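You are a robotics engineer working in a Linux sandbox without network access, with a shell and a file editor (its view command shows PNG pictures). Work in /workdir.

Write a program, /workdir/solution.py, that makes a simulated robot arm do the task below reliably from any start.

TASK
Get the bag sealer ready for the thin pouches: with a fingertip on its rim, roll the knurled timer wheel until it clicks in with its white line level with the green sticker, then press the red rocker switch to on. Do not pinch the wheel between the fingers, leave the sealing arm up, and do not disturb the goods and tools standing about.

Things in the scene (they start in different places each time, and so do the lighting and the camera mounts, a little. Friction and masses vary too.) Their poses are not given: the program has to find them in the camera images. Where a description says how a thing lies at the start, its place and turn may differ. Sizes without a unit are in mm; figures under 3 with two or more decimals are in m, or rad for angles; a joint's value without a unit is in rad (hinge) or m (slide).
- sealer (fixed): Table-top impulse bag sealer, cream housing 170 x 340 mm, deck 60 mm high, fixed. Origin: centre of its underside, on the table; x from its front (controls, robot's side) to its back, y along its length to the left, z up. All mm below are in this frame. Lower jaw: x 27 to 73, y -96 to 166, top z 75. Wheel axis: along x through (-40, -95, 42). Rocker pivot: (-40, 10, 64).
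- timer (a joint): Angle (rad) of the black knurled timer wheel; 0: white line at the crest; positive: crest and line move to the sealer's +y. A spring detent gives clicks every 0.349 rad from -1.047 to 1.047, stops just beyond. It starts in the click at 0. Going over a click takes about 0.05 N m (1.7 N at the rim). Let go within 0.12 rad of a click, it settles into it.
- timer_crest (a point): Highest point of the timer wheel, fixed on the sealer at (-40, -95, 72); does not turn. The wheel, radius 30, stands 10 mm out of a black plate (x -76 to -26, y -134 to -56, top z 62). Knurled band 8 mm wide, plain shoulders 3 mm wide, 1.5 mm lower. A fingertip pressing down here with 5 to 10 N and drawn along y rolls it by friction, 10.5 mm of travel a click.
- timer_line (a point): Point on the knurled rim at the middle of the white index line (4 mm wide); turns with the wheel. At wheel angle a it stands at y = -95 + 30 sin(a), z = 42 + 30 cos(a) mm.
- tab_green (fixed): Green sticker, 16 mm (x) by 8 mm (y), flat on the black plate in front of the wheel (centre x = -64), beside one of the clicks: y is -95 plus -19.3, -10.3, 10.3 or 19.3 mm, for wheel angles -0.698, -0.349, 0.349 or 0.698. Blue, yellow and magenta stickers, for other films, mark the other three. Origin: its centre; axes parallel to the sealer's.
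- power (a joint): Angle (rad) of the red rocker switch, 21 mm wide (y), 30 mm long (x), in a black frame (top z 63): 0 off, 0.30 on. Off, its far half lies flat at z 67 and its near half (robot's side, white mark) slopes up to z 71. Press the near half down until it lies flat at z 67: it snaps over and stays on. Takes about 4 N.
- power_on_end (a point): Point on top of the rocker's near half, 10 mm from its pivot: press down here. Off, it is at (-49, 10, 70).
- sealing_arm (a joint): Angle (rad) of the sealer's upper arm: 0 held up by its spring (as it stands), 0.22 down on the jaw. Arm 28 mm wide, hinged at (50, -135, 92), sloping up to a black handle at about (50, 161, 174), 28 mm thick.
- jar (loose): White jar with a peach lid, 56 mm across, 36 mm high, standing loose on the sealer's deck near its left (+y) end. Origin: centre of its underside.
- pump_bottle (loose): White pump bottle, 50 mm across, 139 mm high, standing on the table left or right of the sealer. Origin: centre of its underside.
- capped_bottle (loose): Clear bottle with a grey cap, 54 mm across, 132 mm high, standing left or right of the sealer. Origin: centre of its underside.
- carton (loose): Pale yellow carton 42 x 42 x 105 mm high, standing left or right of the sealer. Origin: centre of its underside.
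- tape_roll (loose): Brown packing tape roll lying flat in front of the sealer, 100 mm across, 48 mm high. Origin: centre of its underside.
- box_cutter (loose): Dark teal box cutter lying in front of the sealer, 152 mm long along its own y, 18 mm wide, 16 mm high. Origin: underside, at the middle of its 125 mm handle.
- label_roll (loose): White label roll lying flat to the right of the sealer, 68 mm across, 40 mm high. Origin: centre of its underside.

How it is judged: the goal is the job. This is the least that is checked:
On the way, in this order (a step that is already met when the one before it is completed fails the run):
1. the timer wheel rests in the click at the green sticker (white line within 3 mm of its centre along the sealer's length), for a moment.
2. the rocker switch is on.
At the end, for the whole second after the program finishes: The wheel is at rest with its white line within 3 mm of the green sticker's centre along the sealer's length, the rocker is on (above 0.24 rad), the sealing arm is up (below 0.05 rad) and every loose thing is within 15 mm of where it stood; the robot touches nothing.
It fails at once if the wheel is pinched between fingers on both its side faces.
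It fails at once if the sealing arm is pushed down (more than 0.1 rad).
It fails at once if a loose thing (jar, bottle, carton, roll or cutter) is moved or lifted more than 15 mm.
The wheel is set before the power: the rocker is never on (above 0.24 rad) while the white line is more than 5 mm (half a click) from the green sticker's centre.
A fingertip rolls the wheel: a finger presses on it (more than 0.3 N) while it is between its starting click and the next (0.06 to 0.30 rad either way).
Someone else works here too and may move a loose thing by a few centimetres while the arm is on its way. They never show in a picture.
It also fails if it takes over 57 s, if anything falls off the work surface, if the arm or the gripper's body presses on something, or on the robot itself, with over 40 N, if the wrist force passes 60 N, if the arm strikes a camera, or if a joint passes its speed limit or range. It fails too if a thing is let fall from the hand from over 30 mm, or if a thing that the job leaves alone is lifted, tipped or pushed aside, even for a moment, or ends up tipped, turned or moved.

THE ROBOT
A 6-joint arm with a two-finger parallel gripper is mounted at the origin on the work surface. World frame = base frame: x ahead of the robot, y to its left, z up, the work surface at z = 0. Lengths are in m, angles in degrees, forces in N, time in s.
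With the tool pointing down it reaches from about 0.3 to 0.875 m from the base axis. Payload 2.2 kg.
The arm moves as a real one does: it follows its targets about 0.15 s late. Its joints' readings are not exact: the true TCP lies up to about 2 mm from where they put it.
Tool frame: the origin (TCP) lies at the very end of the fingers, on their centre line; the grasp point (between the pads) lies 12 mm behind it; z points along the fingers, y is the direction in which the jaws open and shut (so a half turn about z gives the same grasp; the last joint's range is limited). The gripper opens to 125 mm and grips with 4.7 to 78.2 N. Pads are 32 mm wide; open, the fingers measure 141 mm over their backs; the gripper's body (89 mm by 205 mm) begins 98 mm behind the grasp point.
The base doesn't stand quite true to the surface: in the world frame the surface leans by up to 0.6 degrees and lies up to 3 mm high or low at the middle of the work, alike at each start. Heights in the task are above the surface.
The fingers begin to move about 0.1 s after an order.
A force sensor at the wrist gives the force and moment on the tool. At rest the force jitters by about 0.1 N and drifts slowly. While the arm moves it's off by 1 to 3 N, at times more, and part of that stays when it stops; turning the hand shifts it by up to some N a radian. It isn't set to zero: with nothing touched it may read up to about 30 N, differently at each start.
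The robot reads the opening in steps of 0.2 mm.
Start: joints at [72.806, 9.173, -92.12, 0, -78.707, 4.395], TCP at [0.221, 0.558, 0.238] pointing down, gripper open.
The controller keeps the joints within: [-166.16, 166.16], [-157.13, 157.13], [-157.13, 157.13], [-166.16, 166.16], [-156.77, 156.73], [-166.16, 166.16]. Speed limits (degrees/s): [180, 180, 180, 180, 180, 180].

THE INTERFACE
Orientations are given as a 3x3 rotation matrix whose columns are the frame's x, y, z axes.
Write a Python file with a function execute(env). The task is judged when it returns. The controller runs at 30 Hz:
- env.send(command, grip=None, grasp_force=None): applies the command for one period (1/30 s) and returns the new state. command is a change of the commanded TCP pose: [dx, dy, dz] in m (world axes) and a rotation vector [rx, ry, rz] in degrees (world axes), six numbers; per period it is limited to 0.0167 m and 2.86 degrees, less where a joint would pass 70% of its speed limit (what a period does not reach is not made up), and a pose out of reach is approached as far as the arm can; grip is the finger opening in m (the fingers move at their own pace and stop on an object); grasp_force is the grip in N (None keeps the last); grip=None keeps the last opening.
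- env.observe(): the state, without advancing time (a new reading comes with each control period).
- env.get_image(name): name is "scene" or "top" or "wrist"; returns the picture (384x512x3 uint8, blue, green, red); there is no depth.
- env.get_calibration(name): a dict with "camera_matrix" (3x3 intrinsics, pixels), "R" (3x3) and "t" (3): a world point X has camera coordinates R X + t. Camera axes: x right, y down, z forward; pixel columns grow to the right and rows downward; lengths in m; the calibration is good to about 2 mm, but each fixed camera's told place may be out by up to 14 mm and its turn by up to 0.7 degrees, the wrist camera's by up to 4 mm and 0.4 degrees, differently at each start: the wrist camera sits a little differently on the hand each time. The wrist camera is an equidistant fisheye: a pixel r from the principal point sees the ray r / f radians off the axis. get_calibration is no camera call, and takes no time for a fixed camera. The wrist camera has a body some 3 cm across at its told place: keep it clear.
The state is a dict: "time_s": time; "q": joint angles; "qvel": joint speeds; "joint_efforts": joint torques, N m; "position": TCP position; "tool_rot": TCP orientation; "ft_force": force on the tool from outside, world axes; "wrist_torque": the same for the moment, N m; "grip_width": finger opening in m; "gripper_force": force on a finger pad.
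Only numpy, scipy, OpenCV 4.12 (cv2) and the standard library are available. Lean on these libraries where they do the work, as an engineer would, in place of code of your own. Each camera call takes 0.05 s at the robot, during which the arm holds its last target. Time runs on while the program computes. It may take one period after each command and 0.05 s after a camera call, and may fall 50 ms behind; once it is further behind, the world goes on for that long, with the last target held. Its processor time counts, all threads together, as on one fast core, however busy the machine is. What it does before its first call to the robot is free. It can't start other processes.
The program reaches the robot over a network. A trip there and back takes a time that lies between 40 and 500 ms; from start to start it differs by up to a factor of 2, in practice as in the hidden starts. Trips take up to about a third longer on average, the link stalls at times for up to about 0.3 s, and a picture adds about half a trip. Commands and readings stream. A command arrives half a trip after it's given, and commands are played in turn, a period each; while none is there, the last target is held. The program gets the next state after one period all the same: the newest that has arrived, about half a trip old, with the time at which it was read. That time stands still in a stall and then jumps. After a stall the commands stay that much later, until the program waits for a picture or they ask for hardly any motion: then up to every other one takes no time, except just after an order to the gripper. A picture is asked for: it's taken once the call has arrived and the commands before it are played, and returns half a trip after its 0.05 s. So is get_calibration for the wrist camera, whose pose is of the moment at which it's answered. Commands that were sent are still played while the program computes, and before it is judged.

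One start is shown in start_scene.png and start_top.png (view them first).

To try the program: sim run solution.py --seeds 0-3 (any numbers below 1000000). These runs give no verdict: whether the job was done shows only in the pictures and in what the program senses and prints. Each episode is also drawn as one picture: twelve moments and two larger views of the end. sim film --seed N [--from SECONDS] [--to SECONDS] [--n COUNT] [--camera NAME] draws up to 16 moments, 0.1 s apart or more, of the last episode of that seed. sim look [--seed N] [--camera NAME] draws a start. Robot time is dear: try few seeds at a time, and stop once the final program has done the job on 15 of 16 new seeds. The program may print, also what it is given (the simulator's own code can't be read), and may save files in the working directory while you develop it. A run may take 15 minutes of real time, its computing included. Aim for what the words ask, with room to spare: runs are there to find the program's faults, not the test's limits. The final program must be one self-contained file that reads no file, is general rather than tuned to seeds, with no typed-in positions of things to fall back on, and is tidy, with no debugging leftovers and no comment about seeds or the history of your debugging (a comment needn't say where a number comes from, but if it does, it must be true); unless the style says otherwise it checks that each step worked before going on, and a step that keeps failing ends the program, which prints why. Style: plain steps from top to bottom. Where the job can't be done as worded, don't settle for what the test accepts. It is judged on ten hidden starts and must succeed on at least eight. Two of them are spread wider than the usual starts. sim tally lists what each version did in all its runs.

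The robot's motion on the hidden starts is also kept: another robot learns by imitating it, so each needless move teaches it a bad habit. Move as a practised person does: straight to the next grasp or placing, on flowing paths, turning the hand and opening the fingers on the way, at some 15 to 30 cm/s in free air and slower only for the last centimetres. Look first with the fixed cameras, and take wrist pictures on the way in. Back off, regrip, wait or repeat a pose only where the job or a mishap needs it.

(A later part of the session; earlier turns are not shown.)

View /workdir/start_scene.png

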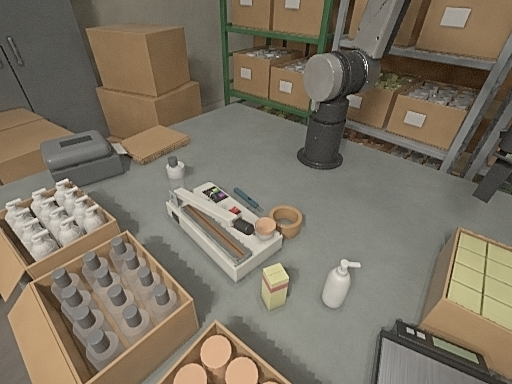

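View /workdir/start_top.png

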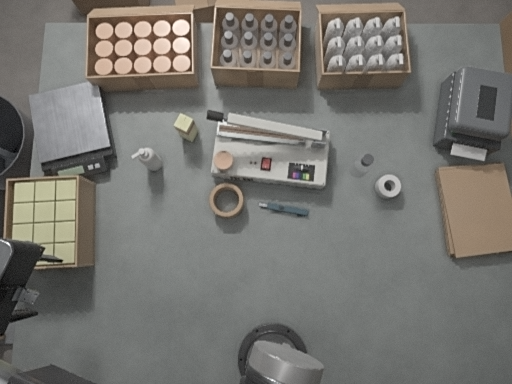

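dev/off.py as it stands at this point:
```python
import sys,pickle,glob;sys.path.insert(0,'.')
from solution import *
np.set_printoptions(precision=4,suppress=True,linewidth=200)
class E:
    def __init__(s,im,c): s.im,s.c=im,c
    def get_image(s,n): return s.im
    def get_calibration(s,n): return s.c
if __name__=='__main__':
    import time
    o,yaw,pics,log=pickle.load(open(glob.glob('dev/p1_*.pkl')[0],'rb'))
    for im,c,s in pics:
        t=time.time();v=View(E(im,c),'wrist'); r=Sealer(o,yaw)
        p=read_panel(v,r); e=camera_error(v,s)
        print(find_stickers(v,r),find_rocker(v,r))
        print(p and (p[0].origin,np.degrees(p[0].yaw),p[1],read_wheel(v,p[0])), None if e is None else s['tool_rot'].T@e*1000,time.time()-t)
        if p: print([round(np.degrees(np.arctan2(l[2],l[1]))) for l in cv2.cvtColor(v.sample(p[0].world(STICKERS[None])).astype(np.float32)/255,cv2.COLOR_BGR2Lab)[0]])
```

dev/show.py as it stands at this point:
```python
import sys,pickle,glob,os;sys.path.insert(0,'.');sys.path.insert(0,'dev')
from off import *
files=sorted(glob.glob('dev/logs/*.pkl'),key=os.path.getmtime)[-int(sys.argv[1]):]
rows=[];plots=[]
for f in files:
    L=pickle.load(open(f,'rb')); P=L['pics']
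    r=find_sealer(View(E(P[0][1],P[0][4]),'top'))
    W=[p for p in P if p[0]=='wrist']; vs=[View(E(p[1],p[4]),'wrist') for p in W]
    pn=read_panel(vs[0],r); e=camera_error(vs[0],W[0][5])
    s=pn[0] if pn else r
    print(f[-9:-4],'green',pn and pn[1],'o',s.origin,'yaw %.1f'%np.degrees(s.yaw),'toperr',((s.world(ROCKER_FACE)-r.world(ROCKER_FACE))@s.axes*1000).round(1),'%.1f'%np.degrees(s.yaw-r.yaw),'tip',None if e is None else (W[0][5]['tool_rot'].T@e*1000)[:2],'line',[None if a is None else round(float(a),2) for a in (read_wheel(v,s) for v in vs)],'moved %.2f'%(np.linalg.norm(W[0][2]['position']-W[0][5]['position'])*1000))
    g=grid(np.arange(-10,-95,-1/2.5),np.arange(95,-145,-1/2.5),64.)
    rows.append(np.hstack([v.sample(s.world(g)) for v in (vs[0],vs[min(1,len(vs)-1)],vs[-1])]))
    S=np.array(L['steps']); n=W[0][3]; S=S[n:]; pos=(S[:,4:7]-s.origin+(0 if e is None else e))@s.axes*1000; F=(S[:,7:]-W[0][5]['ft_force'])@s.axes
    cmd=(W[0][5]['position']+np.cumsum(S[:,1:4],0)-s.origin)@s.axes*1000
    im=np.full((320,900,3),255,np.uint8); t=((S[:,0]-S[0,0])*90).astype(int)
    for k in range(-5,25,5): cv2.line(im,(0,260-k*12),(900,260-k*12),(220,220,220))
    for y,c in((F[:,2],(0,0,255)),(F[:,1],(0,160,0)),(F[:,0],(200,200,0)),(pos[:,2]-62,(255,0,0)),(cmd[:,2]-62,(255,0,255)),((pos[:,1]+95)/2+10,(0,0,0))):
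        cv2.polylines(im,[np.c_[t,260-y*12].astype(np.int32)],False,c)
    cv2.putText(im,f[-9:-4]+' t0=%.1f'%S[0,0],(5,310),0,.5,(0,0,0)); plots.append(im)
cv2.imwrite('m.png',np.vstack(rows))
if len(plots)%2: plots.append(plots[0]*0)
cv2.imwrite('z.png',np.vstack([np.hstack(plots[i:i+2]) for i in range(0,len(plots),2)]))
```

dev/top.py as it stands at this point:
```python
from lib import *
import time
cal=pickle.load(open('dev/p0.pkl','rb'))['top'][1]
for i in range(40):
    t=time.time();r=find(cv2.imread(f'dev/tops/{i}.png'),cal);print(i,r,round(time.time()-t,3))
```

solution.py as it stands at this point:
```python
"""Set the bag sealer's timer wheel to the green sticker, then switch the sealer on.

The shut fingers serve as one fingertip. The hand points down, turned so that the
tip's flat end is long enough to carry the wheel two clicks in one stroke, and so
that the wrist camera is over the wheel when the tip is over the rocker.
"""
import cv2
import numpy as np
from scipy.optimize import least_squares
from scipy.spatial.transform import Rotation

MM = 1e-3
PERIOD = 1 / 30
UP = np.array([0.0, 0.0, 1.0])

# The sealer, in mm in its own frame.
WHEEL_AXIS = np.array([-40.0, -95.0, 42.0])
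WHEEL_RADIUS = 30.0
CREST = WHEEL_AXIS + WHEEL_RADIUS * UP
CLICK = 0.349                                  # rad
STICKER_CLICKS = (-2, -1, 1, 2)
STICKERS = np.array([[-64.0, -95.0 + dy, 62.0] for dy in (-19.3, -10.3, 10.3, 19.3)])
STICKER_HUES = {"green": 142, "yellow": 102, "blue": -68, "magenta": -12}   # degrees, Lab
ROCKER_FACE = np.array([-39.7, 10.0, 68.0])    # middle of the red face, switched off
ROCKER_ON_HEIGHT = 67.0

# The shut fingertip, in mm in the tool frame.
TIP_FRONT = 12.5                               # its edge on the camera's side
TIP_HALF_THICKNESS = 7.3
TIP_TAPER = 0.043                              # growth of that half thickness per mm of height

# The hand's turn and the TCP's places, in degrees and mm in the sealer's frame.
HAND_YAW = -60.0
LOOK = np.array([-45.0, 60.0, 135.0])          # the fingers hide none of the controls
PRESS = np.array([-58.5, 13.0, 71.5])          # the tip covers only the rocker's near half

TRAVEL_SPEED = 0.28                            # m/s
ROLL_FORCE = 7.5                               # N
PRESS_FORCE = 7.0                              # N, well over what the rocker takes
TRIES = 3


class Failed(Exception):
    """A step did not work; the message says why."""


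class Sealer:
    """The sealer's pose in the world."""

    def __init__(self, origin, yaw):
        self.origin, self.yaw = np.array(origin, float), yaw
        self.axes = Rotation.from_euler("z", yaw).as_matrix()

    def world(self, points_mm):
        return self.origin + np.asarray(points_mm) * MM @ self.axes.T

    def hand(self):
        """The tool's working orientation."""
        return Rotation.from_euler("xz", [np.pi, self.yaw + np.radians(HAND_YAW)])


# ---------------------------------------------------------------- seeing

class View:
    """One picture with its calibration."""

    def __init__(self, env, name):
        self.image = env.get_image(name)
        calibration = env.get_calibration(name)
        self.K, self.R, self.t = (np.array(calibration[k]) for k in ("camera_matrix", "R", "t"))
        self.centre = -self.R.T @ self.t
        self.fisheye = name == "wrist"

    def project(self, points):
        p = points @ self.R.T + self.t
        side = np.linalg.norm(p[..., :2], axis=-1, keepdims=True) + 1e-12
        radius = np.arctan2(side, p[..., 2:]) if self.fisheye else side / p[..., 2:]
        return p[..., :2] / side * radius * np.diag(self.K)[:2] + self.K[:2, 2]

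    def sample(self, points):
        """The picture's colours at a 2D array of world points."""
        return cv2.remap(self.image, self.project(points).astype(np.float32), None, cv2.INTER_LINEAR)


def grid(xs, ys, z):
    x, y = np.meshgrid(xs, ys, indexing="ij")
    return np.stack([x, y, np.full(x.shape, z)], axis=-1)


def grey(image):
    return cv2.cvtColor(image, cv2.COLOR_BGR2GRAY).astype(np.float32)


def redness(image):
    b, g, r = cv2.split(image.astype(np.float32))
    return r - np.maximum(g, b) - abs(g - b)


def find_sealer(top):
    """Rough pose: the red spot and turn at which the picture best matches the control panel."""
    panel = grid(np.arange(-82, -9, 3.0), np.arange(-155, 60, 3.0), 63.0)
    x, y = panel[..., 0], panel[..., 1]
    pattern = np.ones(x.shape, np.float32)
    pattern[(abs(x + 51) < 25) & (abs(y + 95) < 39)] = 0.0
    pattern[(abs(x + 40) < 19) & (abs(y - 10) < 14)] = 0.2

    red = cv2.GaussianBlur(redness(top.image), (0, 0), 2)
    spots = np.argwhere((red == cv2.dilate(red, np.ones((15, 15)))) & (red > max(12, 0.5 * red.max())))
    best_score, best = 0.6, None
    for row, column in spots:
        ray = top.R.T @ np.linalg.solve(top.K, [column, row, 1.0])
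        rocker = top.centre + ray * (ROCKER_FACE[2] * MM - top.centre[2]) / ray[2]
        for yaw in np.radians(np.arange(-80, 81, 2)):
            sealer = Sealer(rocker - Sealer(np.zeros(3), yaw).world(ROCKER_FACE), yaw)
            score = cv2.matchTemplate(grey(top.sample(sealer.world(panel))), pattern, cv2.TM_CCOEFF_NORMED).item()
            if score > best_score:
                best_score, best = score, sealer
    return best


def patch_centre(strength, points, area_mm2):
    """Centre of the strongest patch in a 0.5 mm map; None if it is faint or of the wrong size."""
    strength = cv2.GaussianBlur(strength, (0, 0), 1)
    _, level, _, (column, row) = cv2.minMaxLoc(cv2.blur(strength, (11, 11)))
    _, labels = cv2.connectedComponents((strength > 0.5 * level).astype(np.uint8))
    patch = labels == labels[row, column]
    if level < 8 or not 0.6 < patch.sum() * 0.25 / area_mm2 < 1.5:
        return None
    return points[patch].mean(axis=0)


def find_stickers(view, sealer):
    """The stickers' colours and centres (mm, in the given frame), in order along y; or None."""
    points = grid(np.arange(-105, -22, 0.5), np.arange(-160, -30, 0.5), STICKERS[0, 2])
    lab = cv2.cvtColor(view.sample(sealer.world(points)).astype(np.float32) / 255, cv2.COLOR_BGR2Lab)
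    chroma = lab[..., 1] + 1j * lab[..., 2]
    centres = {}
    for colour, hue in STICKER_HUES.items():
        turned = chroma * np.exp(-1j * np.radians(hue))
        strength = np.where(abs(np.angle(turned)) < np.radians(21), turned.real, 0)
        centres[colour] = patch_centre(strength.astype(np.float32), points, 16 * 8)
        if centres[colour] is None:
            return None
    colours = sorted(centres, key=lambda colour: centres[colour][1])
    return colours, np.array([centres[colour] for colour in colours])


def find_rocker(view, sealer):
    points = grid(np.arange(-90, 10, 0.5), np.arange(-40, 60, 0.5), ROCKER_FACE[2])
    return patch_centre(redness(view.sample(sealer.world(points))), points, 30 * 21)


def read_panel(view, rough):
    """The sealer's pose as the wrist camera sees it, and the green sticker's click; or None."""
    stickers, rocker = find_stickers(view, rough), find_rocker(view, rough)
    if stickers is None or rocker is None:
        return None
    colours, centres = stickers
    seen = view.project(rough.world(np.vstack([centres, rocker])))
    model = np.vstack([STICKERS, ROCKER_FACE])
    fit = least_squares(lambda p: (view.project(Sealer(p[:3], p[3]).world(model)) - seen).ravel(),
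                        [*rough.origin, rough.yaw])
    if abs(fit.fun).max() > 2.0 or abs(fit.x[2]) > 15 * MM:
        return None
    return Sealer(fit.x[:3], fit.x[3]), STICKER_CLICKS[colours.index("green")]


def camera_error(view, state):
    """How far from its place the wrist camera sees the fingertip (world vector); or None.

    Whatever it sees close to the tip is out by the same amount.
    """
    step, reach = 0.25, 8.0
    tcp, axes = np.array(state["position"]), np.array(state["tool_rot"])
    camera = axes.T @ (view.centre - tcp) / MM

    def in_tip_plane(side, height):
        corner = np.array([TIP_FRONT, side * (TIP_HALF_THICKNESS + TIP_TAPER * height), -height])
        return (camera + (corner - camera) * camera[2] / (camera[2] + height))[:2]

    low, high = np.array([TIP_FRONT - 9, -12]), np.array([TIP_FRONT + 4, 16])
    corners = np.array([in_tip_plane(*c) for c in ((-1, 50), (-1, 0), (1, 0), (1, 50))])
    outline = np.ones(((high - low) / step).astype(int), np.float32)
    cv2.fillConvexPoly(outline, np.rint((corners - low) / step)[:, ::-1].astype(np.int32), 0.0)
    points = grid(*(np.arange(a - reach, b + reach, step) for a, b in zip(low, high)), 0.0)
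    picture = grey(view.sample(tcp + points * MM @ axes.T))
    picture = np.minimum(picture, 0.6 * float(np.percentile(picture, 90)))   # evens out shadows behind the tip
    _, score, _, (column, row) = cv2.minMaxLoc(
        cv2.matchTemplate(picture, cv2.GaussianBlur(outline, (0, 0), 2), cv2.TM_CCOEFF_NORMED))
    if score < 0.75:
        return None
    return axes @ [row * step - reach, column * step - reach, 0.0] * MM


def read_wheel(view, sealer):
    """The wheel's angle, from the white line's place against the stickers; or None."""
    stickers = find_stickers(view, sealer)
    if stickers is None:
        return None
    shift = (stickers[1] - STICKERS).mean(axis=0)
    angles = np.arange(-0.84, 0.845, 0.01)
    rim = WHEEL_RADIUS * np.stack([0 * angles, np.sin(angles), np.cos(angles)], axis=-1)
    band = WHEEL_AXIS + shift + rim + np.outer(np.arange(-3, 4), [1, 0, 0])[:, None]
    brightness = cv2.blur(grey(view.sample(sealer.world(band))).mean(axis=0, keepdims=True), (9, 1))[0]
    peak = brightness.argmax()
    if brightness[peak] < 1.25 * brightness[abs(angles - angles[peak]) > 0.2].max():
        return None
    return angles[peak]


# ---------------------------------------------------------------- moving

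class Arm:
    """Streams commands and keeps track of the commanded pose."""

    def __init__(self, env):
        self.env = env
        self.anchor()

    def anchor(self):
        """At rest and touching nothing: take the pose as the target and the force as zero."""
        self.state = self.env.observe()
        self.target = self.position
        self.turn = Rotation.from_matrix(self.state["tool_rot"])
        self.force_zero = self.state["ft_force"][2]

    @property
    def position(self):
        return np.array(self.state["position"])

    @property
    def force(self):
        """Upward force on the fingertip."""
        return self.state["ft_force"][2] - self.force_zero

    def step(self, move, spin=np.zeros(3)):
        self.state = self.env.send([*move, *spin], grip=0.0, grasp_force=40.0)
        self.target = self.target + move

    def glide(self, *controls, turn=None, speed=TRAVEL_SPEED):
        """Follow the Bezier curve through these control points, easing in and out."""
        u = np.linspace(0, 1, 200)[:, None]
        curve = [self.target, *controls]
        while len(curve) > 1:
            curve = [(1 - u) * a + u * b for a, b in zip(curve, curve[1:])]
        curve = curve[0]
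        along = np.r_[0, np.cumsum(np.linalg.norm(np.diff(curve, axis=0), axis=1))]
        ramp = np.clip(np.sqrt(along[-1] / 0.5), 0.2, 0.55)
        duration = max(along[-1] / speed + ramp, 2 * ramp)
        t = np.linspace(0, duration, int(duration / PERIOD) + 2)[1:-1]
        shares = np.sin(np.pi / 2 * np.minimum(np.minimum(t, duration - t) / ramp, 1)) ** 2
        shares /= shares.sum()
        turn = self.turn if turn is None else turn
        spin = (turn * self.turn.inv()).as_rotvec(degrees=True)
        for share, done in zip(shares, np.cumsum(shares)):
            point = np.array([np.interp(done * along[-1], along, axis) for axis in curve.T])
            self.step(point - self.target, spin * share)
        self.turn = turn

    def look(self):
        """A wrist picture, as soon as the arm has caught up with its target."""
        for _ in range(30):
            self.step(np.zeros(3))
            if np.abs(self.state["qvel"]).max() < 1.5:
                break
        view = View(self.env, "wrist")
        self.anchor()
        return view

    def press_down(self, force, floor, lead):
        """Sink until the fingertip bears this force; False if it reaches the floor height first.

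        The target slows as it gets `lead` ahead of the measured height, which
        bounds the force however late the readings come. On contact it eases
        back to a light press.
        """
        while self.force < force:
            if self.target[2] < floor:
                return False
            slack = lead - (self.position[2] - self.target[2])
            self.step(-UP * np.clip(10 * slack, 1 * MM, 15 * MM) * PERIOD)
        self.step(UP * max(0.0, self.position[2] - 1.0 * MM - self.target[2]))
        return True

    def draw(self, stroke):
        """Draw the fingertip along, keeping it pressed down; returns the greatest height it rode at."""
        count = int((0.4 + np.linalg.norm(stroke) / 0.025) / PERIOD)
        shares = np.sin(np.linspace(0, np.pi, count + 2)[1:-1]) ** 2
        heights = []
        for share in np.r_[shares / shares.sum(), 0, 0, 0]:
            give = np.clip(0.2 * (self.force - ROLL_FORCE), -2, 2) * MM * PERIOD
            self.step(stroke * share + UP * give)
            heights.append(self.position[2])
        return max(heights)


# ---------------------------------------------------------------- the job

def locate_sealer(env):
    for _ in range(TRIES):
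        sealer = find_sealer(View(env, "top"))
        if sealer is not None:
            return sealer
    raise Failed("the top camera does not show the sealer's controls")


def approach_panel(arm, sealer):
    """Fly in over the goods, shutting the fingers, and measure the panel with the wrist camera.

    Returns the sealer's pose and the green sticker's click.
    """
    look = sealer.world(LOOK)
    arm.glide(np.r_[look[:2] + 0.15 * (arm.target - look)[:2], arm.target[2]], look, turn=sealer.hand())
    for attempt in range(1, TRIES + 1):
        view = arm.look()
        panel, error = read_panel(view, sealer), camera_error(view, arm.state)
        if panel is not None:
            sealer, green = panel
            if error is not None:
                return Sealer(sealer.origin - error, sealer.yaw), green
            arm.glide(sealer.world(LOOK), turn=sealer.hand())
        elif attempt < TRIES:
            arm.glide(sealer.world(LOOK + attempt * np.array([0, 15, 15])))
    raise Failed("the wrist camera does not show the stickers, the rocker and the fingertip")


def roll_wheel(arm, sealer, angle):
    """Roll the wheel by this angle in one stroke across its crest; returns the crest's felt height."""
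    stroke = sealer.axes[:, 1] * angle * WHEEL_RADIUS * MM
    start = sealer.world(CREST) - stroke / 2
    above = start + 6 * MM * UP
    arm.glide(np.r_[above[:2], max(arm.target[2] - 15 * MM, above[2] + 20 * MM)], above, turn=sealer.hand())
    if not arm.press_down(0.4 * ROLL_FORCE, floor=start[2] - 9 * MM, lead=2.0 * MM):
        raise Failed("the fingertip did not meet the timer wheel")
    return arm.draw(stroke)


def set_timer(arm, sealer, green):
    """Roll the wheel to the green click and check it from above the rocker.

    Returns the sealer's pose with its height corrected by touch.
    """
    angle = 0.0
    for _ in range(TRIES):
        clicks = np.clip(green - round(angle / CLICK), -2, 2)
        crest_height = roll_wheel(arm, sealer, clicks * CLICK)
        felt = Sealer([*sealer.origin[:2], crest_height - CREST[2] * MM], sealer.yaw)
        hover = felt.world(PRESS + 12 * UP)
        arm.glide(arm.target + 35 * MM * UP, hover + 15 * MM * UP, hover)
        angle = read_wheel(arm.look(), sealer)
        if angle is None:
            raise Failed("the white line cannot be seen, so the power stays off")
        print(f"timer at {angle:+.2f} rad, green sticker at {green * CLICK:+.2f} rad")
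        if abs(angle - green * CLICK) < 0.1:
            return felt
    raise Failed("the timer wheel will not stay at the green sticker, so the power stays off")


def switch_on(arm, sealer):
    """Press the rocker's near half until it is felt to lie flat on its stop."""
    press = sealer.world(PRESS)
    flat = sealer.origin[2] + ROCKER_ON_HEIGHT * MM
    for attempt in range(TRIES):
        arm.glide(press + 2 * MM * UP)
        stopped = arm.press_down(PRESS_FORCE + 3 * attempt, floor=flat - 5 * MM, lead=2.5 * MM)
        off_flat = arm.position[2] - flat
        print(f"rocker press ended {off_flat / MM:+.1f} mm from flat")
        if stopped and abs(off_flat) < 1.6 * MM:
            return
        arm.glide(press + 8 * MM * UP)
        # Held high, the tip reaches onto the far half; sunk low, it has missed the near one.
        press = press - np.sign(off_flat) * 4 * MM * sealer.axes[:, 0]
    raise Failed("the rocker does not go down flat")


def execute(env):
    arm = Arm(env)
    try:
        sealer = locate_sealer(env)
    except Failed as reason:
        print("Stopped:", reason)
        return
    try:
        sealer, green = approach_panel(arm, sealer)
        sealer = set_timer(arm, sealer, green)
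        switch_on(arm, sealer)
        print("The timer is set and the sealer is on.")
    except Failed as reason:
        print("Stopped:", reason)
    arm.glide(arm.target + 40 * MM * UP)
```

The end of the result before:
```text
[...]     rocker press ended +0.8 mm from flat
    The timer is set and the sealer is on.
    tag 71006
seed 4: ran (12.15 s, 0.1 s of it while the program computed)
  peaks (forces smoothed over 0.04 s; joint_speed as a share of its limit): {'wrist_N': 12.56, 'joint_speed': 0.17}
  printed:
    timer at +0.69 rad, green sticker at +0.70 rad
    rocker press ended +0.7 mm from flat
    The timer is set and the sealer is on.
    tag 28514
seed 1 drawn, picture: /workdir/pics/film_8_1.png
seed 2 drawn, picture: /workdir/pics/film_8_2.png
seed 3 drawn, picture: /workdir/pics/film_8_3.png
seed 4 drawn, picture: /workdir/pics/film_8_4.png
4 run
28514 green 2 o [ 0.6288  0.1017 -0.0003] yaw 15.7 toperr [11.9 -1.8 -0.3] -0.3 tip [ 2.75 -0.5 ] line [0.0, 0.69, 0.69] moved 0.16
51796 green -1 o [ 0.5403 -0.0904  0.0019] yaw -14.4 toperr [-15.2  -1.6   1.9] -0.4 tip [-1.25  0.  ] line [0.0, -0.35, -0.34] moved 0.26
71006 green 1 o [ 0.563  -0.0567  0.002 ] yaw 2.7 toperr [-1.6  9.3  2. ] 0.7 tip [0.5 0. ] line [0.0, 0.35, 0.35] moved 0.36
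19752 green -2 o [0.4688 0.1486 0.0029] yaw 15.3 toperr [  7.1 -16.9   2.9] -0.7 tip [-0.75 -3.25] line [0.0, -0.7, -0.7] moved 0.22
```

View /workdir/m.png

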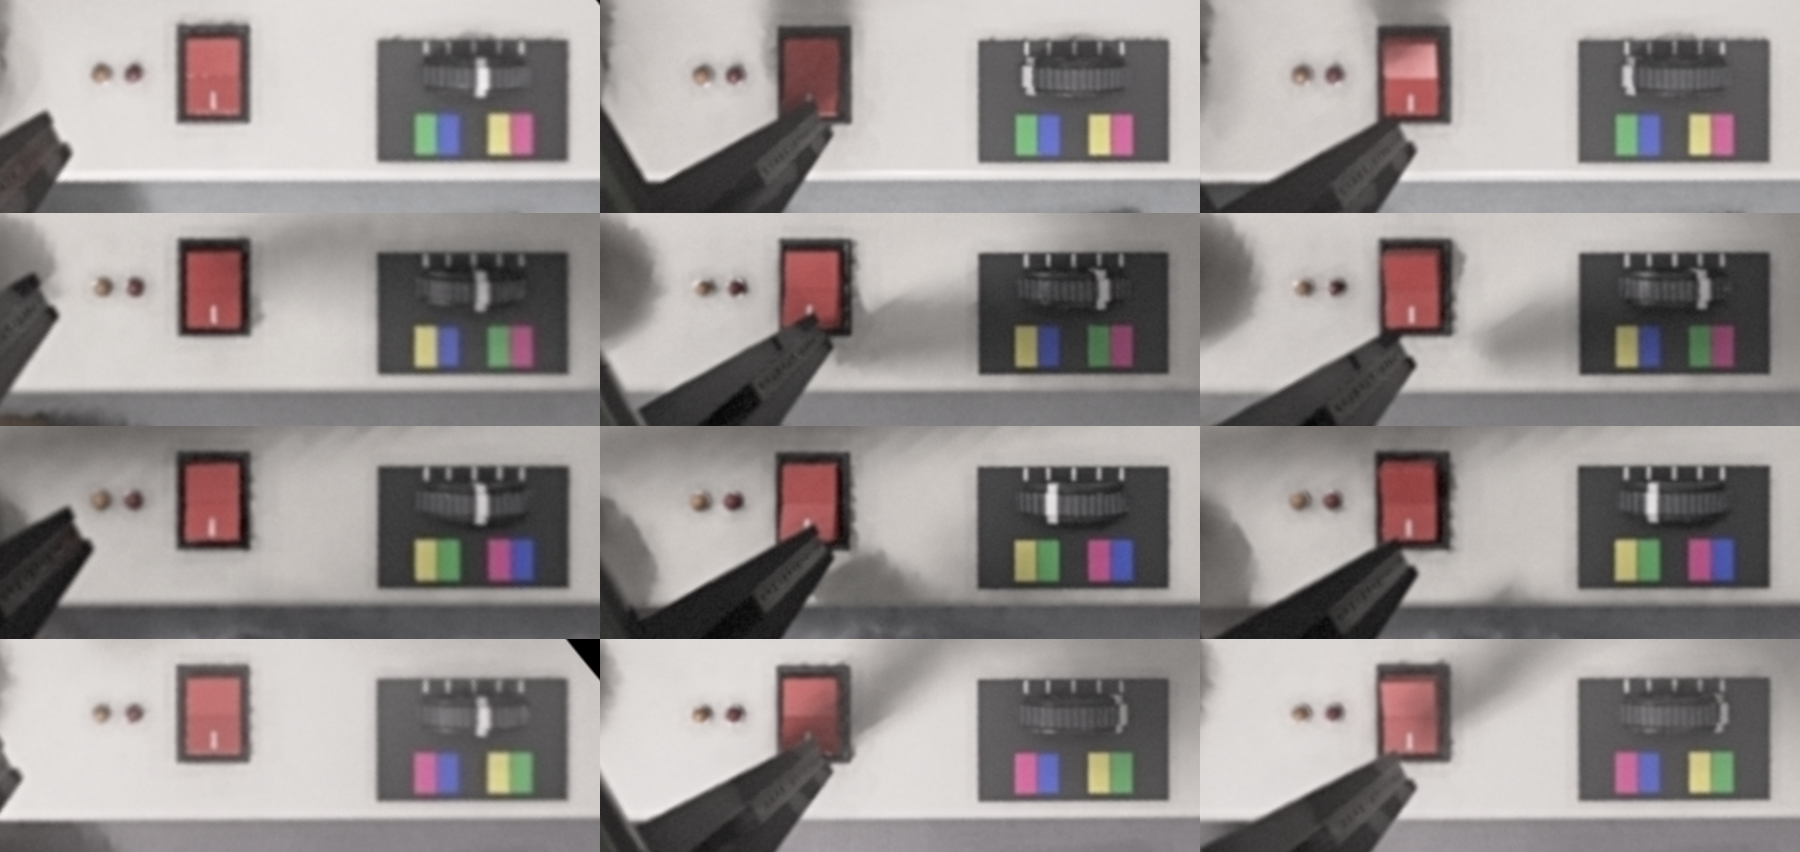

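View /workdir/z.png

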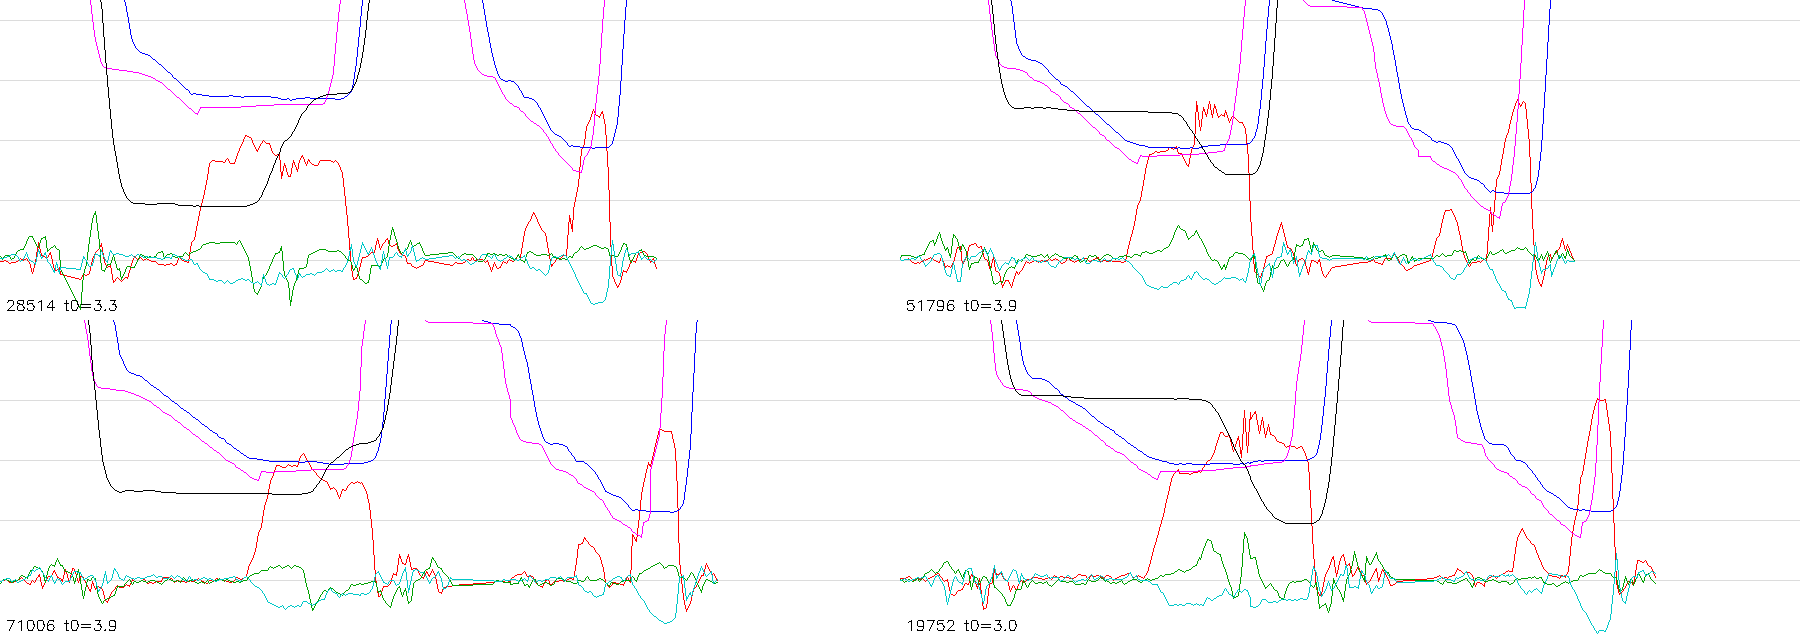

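```bash
cd /workdir; python3 - <<'E'
s=open('solution.py').read()
def rep(a,b):
    global s
    assert s.count(a)==1,a
    s=s.replace(a,b)
rep("[-45.0, 60.0, 135.0]","[-45.0, 50.0, 135.0]")
rep("LOOK + attempt * np.array([0, 15, 15])","LOOK + attempt * 35 * UP")
rep("self.position[2] - 1.0 * MM - self","self.position[2] - 0.65 * MM - self")
rep("ROLL_FORCE = 7.5 ","ROLL_FORCE = 7.0 ")
rep("above = start + 6 * MM * UP","above = start + 7 * MM * UP")
rep("best_score, best = 0.6, None","best_score, best = 0.5, None")
rep("abs(off_flat) < 1.6 * MM","abs(off_flat) < 2.0 * MM")
rep('''        clicks = np.clip(green - round(angle / CLICK), -2, 2)
        crest_height = roll_wheel(arm, sealer, clicks * CLICK)
''','''        crest_height = roll_wheel(arm, sealer, np.clip(green * CLICK - angle, -2 * CLICK, 2 * CLICK))
''')
rep("TRAVEL_SPEED = 0.28                            # m/s\n","TRAVEL_SPEED = 0.28                            # m/s\nTURN_SPEED = 75.0                              # degrees/s\n")
rep("turn=None, speed=TRAVEL_SPEED):","turn=None):")
rep('''        turn = self.turn if turn is None else turn
        spin = (turn * self.turn.inv()).as_rotvec(degrees=True)
''','')
rep('''        duration = max(along[-1] / speed + ramp, 2 * ramp)
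''','''        turn = self.turn if turn is None else turn
        spin = (turn * self.turn.inv()).as_rotvec(degrees=True)
        duration = ramp + max(along[-1] / TRAVEL_SPEED, np.linalg.norm(spin) / TURN_SPEED, ramp)
''')
rep("Follow the Bezier curve through these control points","Follow the Bezier curve with these control points")
rep('''    """Streams commands and keeps track of the commanded pose."""''','''    """Streams commands, fingers shut, and keeps track of the commanded pose."""''')
open('solution.py','w').write(s)
E
cat > dev/margins.py <<'E'
import sys,pickle,glob,os,re;sys.path.insert(0,'.');sys.path.insert(0,'dev')
from off import E
s=open('solution.py').read()
s=s.replace("    if score < 0.75","    print(' tip %.2f'%score,end='')\n    if score < 0.75")
s=s.replace("    if brightness[peak] <","    print(' line %.2f'%(brightness[peak]/brightness[abs(angles - angles[peak]) > 0.2].max()),end='')\n    if brightness[peak] <")
s=s.replace("    if level < 8","    print(' %d/%.2f'%(level,patch.sum()*.25/area_mm2),end='')\n    if level < 8")
s=s.replace("    if abs(fit.fun)","    print(' fit %.2f'%abs(fit.fun).max(),end='')\n    if abs(fit.fun)")
s=s.replace("    return best\n","    print(' top %.2f'%best_score,end='');return best\n")
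exec(s)
for f in sorted(glob.glob('dev/logs/*.pkl'),key=os.path.getmtime)[-int(sys.argv[1]):]:
    P=pickle.load(open(f,'rb'))['pics']; print(f[-9:-4],len(P),end='')
    r=find_sealer(View(E(P[0][1],P[0][4]),'top')); v=View(E(P[1][1],P[1][4]),'wrist')
    pn=read_panel(v,r);e=camera_error(v,P[1][5]);print(' |',end='');read_wheel(View(E(P[2][1],P[2][4]),'wrist'),pn[0] if pn else r);print(' g',pn and pn[1])
if len(sys.argv)>2:
    for i in range(40): find_sealer(View(E(cv2.imread(f'dev/tops/{i}.png'),P[0][4]),'top'))
E
python3 dev/margins.py 5 t; cat solution.py dev/tail.py > dev/run.py; sim run dev/run.py --seeds 5-10 | grep -v drawn; python3 dev/show.py 6;python3 dev/margins.py 6
```

View /workdir/m.png

View /workdir/z.png

```text
26538 4 top 0.90 32/1.00 30/1.04 43/1.05 37/1.07 79/1.04 fit 1.07 tip 0.89 | 33/0.95 31/1.01 45/1.01 39/1.06 line 1.87 g 1
28514 4 top 0.88 35/0.92 31/0.99 45/1.04 41/1.05 86/1.00 fit 0.82 tip 0.91 | 37/0.93 33/0.99 48/1.01 44/1.04 line 1.90 g 2
51796 4 top 0.89 28/0.99 30/1.04 37/1.01 34/1.08 85/1.03 fit 0.78 tip 0.92 | 25/0.99 27/1.00 34/0.95 31/1.05 line 1.69 g -1
71006 4 top 0.85 35/1.21 32/1.19 47/1.17 41/1.11 83/1.04 fit 0.48 tip 0.97 | 34/1.17 31/1.13 49/1.14 43/1.07 line 2.43 g 1
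19752 4 top 0.90 33/1.17 32/1.23 44/1.05 41/1.11 79/1.01 fit 0.38 tip 0.89 | 32/1.10 32/1.16 47/1.04 44/1.07 line 1.29 g -2
 top 0.87 top 0.90 top 0.89 top 0.85 top 0.89 top 0.90 top 0.85 top 0.80 top 0.90 top 0.90 top 0.91 top 0.91 top 0.88 top 0.90 top 0.87 top 0.89 top 0.91 top 0.87 top 0.84 top 0.89 top 0.90 top 0.90 top 0.83 top 0.88 top 0.87 top 0.86 top 0.86 top 0.75 top 0.83 top 0.89 top 0.90 top 0.91 top 0.88 top 0.87 top 0.88 top 0.84 top 0.75 top 0.87 top 0.89 top 0.88seed 5: ran (13.93 s, 0.1 s of it while the program computed)
  peaks (forces smoothed over 0.04 s; joint_speed as a share of its limit): {'wrist_N': 11.96, 'joint_speed': 0.21}
  printed:
    timer at +0.71 rad, green sticker at +0.70 rad
    rocker press ended +0.9 mm from flat
    The timer is set and the sealer is on.
    tag 59146
seed 6: ran (13.17 s, 0.11 s of it while the program computed)
  peaks (forces smoothed over 0.04 s; joint_speed as a share of its limit): {'wrist_N': 12.15, 'joint_speed': 0.19}
  printed:
    timer at -0.34 rad, green sticker at -0.35 rad
    rocker press ended +0.9 mm from flat
    The timer is set and the sealer is on.
    tag 42097
seed 7: ran (13.27 s, 0.08 s of it while the program computed)
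  peaks (forces smoothed over 0.04 s; joint_speed as a share of its limit): {'wrist_N': 13.84, 'joint_speed': 0.22}
  printed:
    timer at -0.69 rad, green sticker at -0.70 rad
    rocker press ended +1.0 mm from flat
    The timer is set and the sealer is on.
    tag 50266
seed 8: ran (13.12 s, 0.17 s of it while the program computed)
  peaks (forces smoothed over 0.04 s; joint_speed as a share of its limit): {'wrist_N': 13.17, 'joint_speed': 0.18}
  printed:
    timer at +0.35 rad, green sticker at +0.35 rad
    rocker press ended +0.7 mm from flat
    The timer is set and the sealer is on.
    tag 65735
seed 9: ran (13.47 s, 0.09 s of it while the program computed)
  peaks (forces smoothed over 0.04 s; joint_speed as a share of its limit): {'wrist_N': 13.52, 'joint_speed': 0.18}
  printed:
    timer at +0.70 rad, green sticker at +0.70 rad
    rocker press ended +0.8 mm from flat
    The timer is set and the sealer is on.
    tag 33094
seed 10: ran (13.57 s, 0.15 s of it while the program computed)
  peaks (forces smoothed over 0.04 s; joint_speed as a share of its limit): {'wrist_N': 12.5, 'joint_speed': 0.19}
  printed:
    timer at +0.35 rad, green sticker at +0.35 rad
    rocker press ended +0.9 mm from flat
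    The timer is set and the sealer is on.
    tag 52086
6 run
65735 green 1 o [0.6009 0.02   0.0032] yaw 9.4 toperr [-0.3 11.   3.2] -0.6 tip [-0.25 -1.5 ] line [0.0, 0.35, 0.35] moved 0.29
42097 green -1 o [ 0.5766 -0.0311  0.0047] yaw -4.5 toperr [-0.6  5.2  4.7] 1.5 tip [-0.25  1.  ] line [0.0, -0.35, -0.35] moved 0.26
50266 green -2 o [0.5835 0.0381 0.003 ] yaw -9.4 toperr [0.5 4.1 3. ] 0.6 tip [ 0.5  -1.25] line [0.0, -0.69, -0.69] moved 0.27
59146 green 2 o [0.6045 0.0119 0.0014] yaw -7.8 toperr [ 3.2 -1.1  1.4] 0.2 tip [4.25 1.  ] line [0.01, 0.71, 0.7] moved 0.41
33094 green 2 o [0.5508 0.0294 0.0043] yaw 9.2 toperr [-16.6  -3.4   4.3] 1.2 tip [0.75 1.75] line [0.01, 0.7, 0.7] moved 0.32
52086 green 1 o [ 0.6479 -0.0476 -0.0005] yaw -12.3 toperr [ 3.7  3.3 -0.5] 1.7 tip [-0.75 -3.25] line [0.0, 0.35, 0.35] moved 0.30
65735 4 top 0.90 30/1.13 31/1.19 42/1.05 37/1.05 78/1.03 fit 0.37 tip 0.91 | 31/1.11 31/1.15 43/1.02 38/1.05 line 2.11 g 1
42097 4 top 0.85 35/0.99 33/1.05 46/1.02 43/1.12 87/1.04 fit 0.88 tip 0.95 | 37/0.98 34/1.03 48/0.97 45/1.06 line 2.17 g -1
50266 4 top 0.81 33/1.06 32/1.07 46/1.07 40/1.08 85/1.03 fit 0.81 tip 0.97 | 37/1.02 34/1.04 49/1.07 44/1.04 line 1.85 g -2
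59146 4 top 0.91 35/0.99 27/1.04 40/1.05 40/1.06 90/1.01 fit 0.77 tip 0.96 | 39/0.99 29/0.98 45/1.00 44/1.05 line 2.01 g 2
33094 4 top 0.91 32/1.18 30/1.24 39/1.07 38/1.14 71/1.01 fit 0.31 tip 0.95 | 32/1.11 30/1.12 37/1.00 34/1.05 line 1.33 g 2
52086 4 top 0.91 38/1.16 36/1.24 46/1.05 43/1.11 99/1.00 fit 0.32 tip 0.96 | 40/1.14 37/1.20 48/1.03 45/1.09 line 2.33 g 1
```

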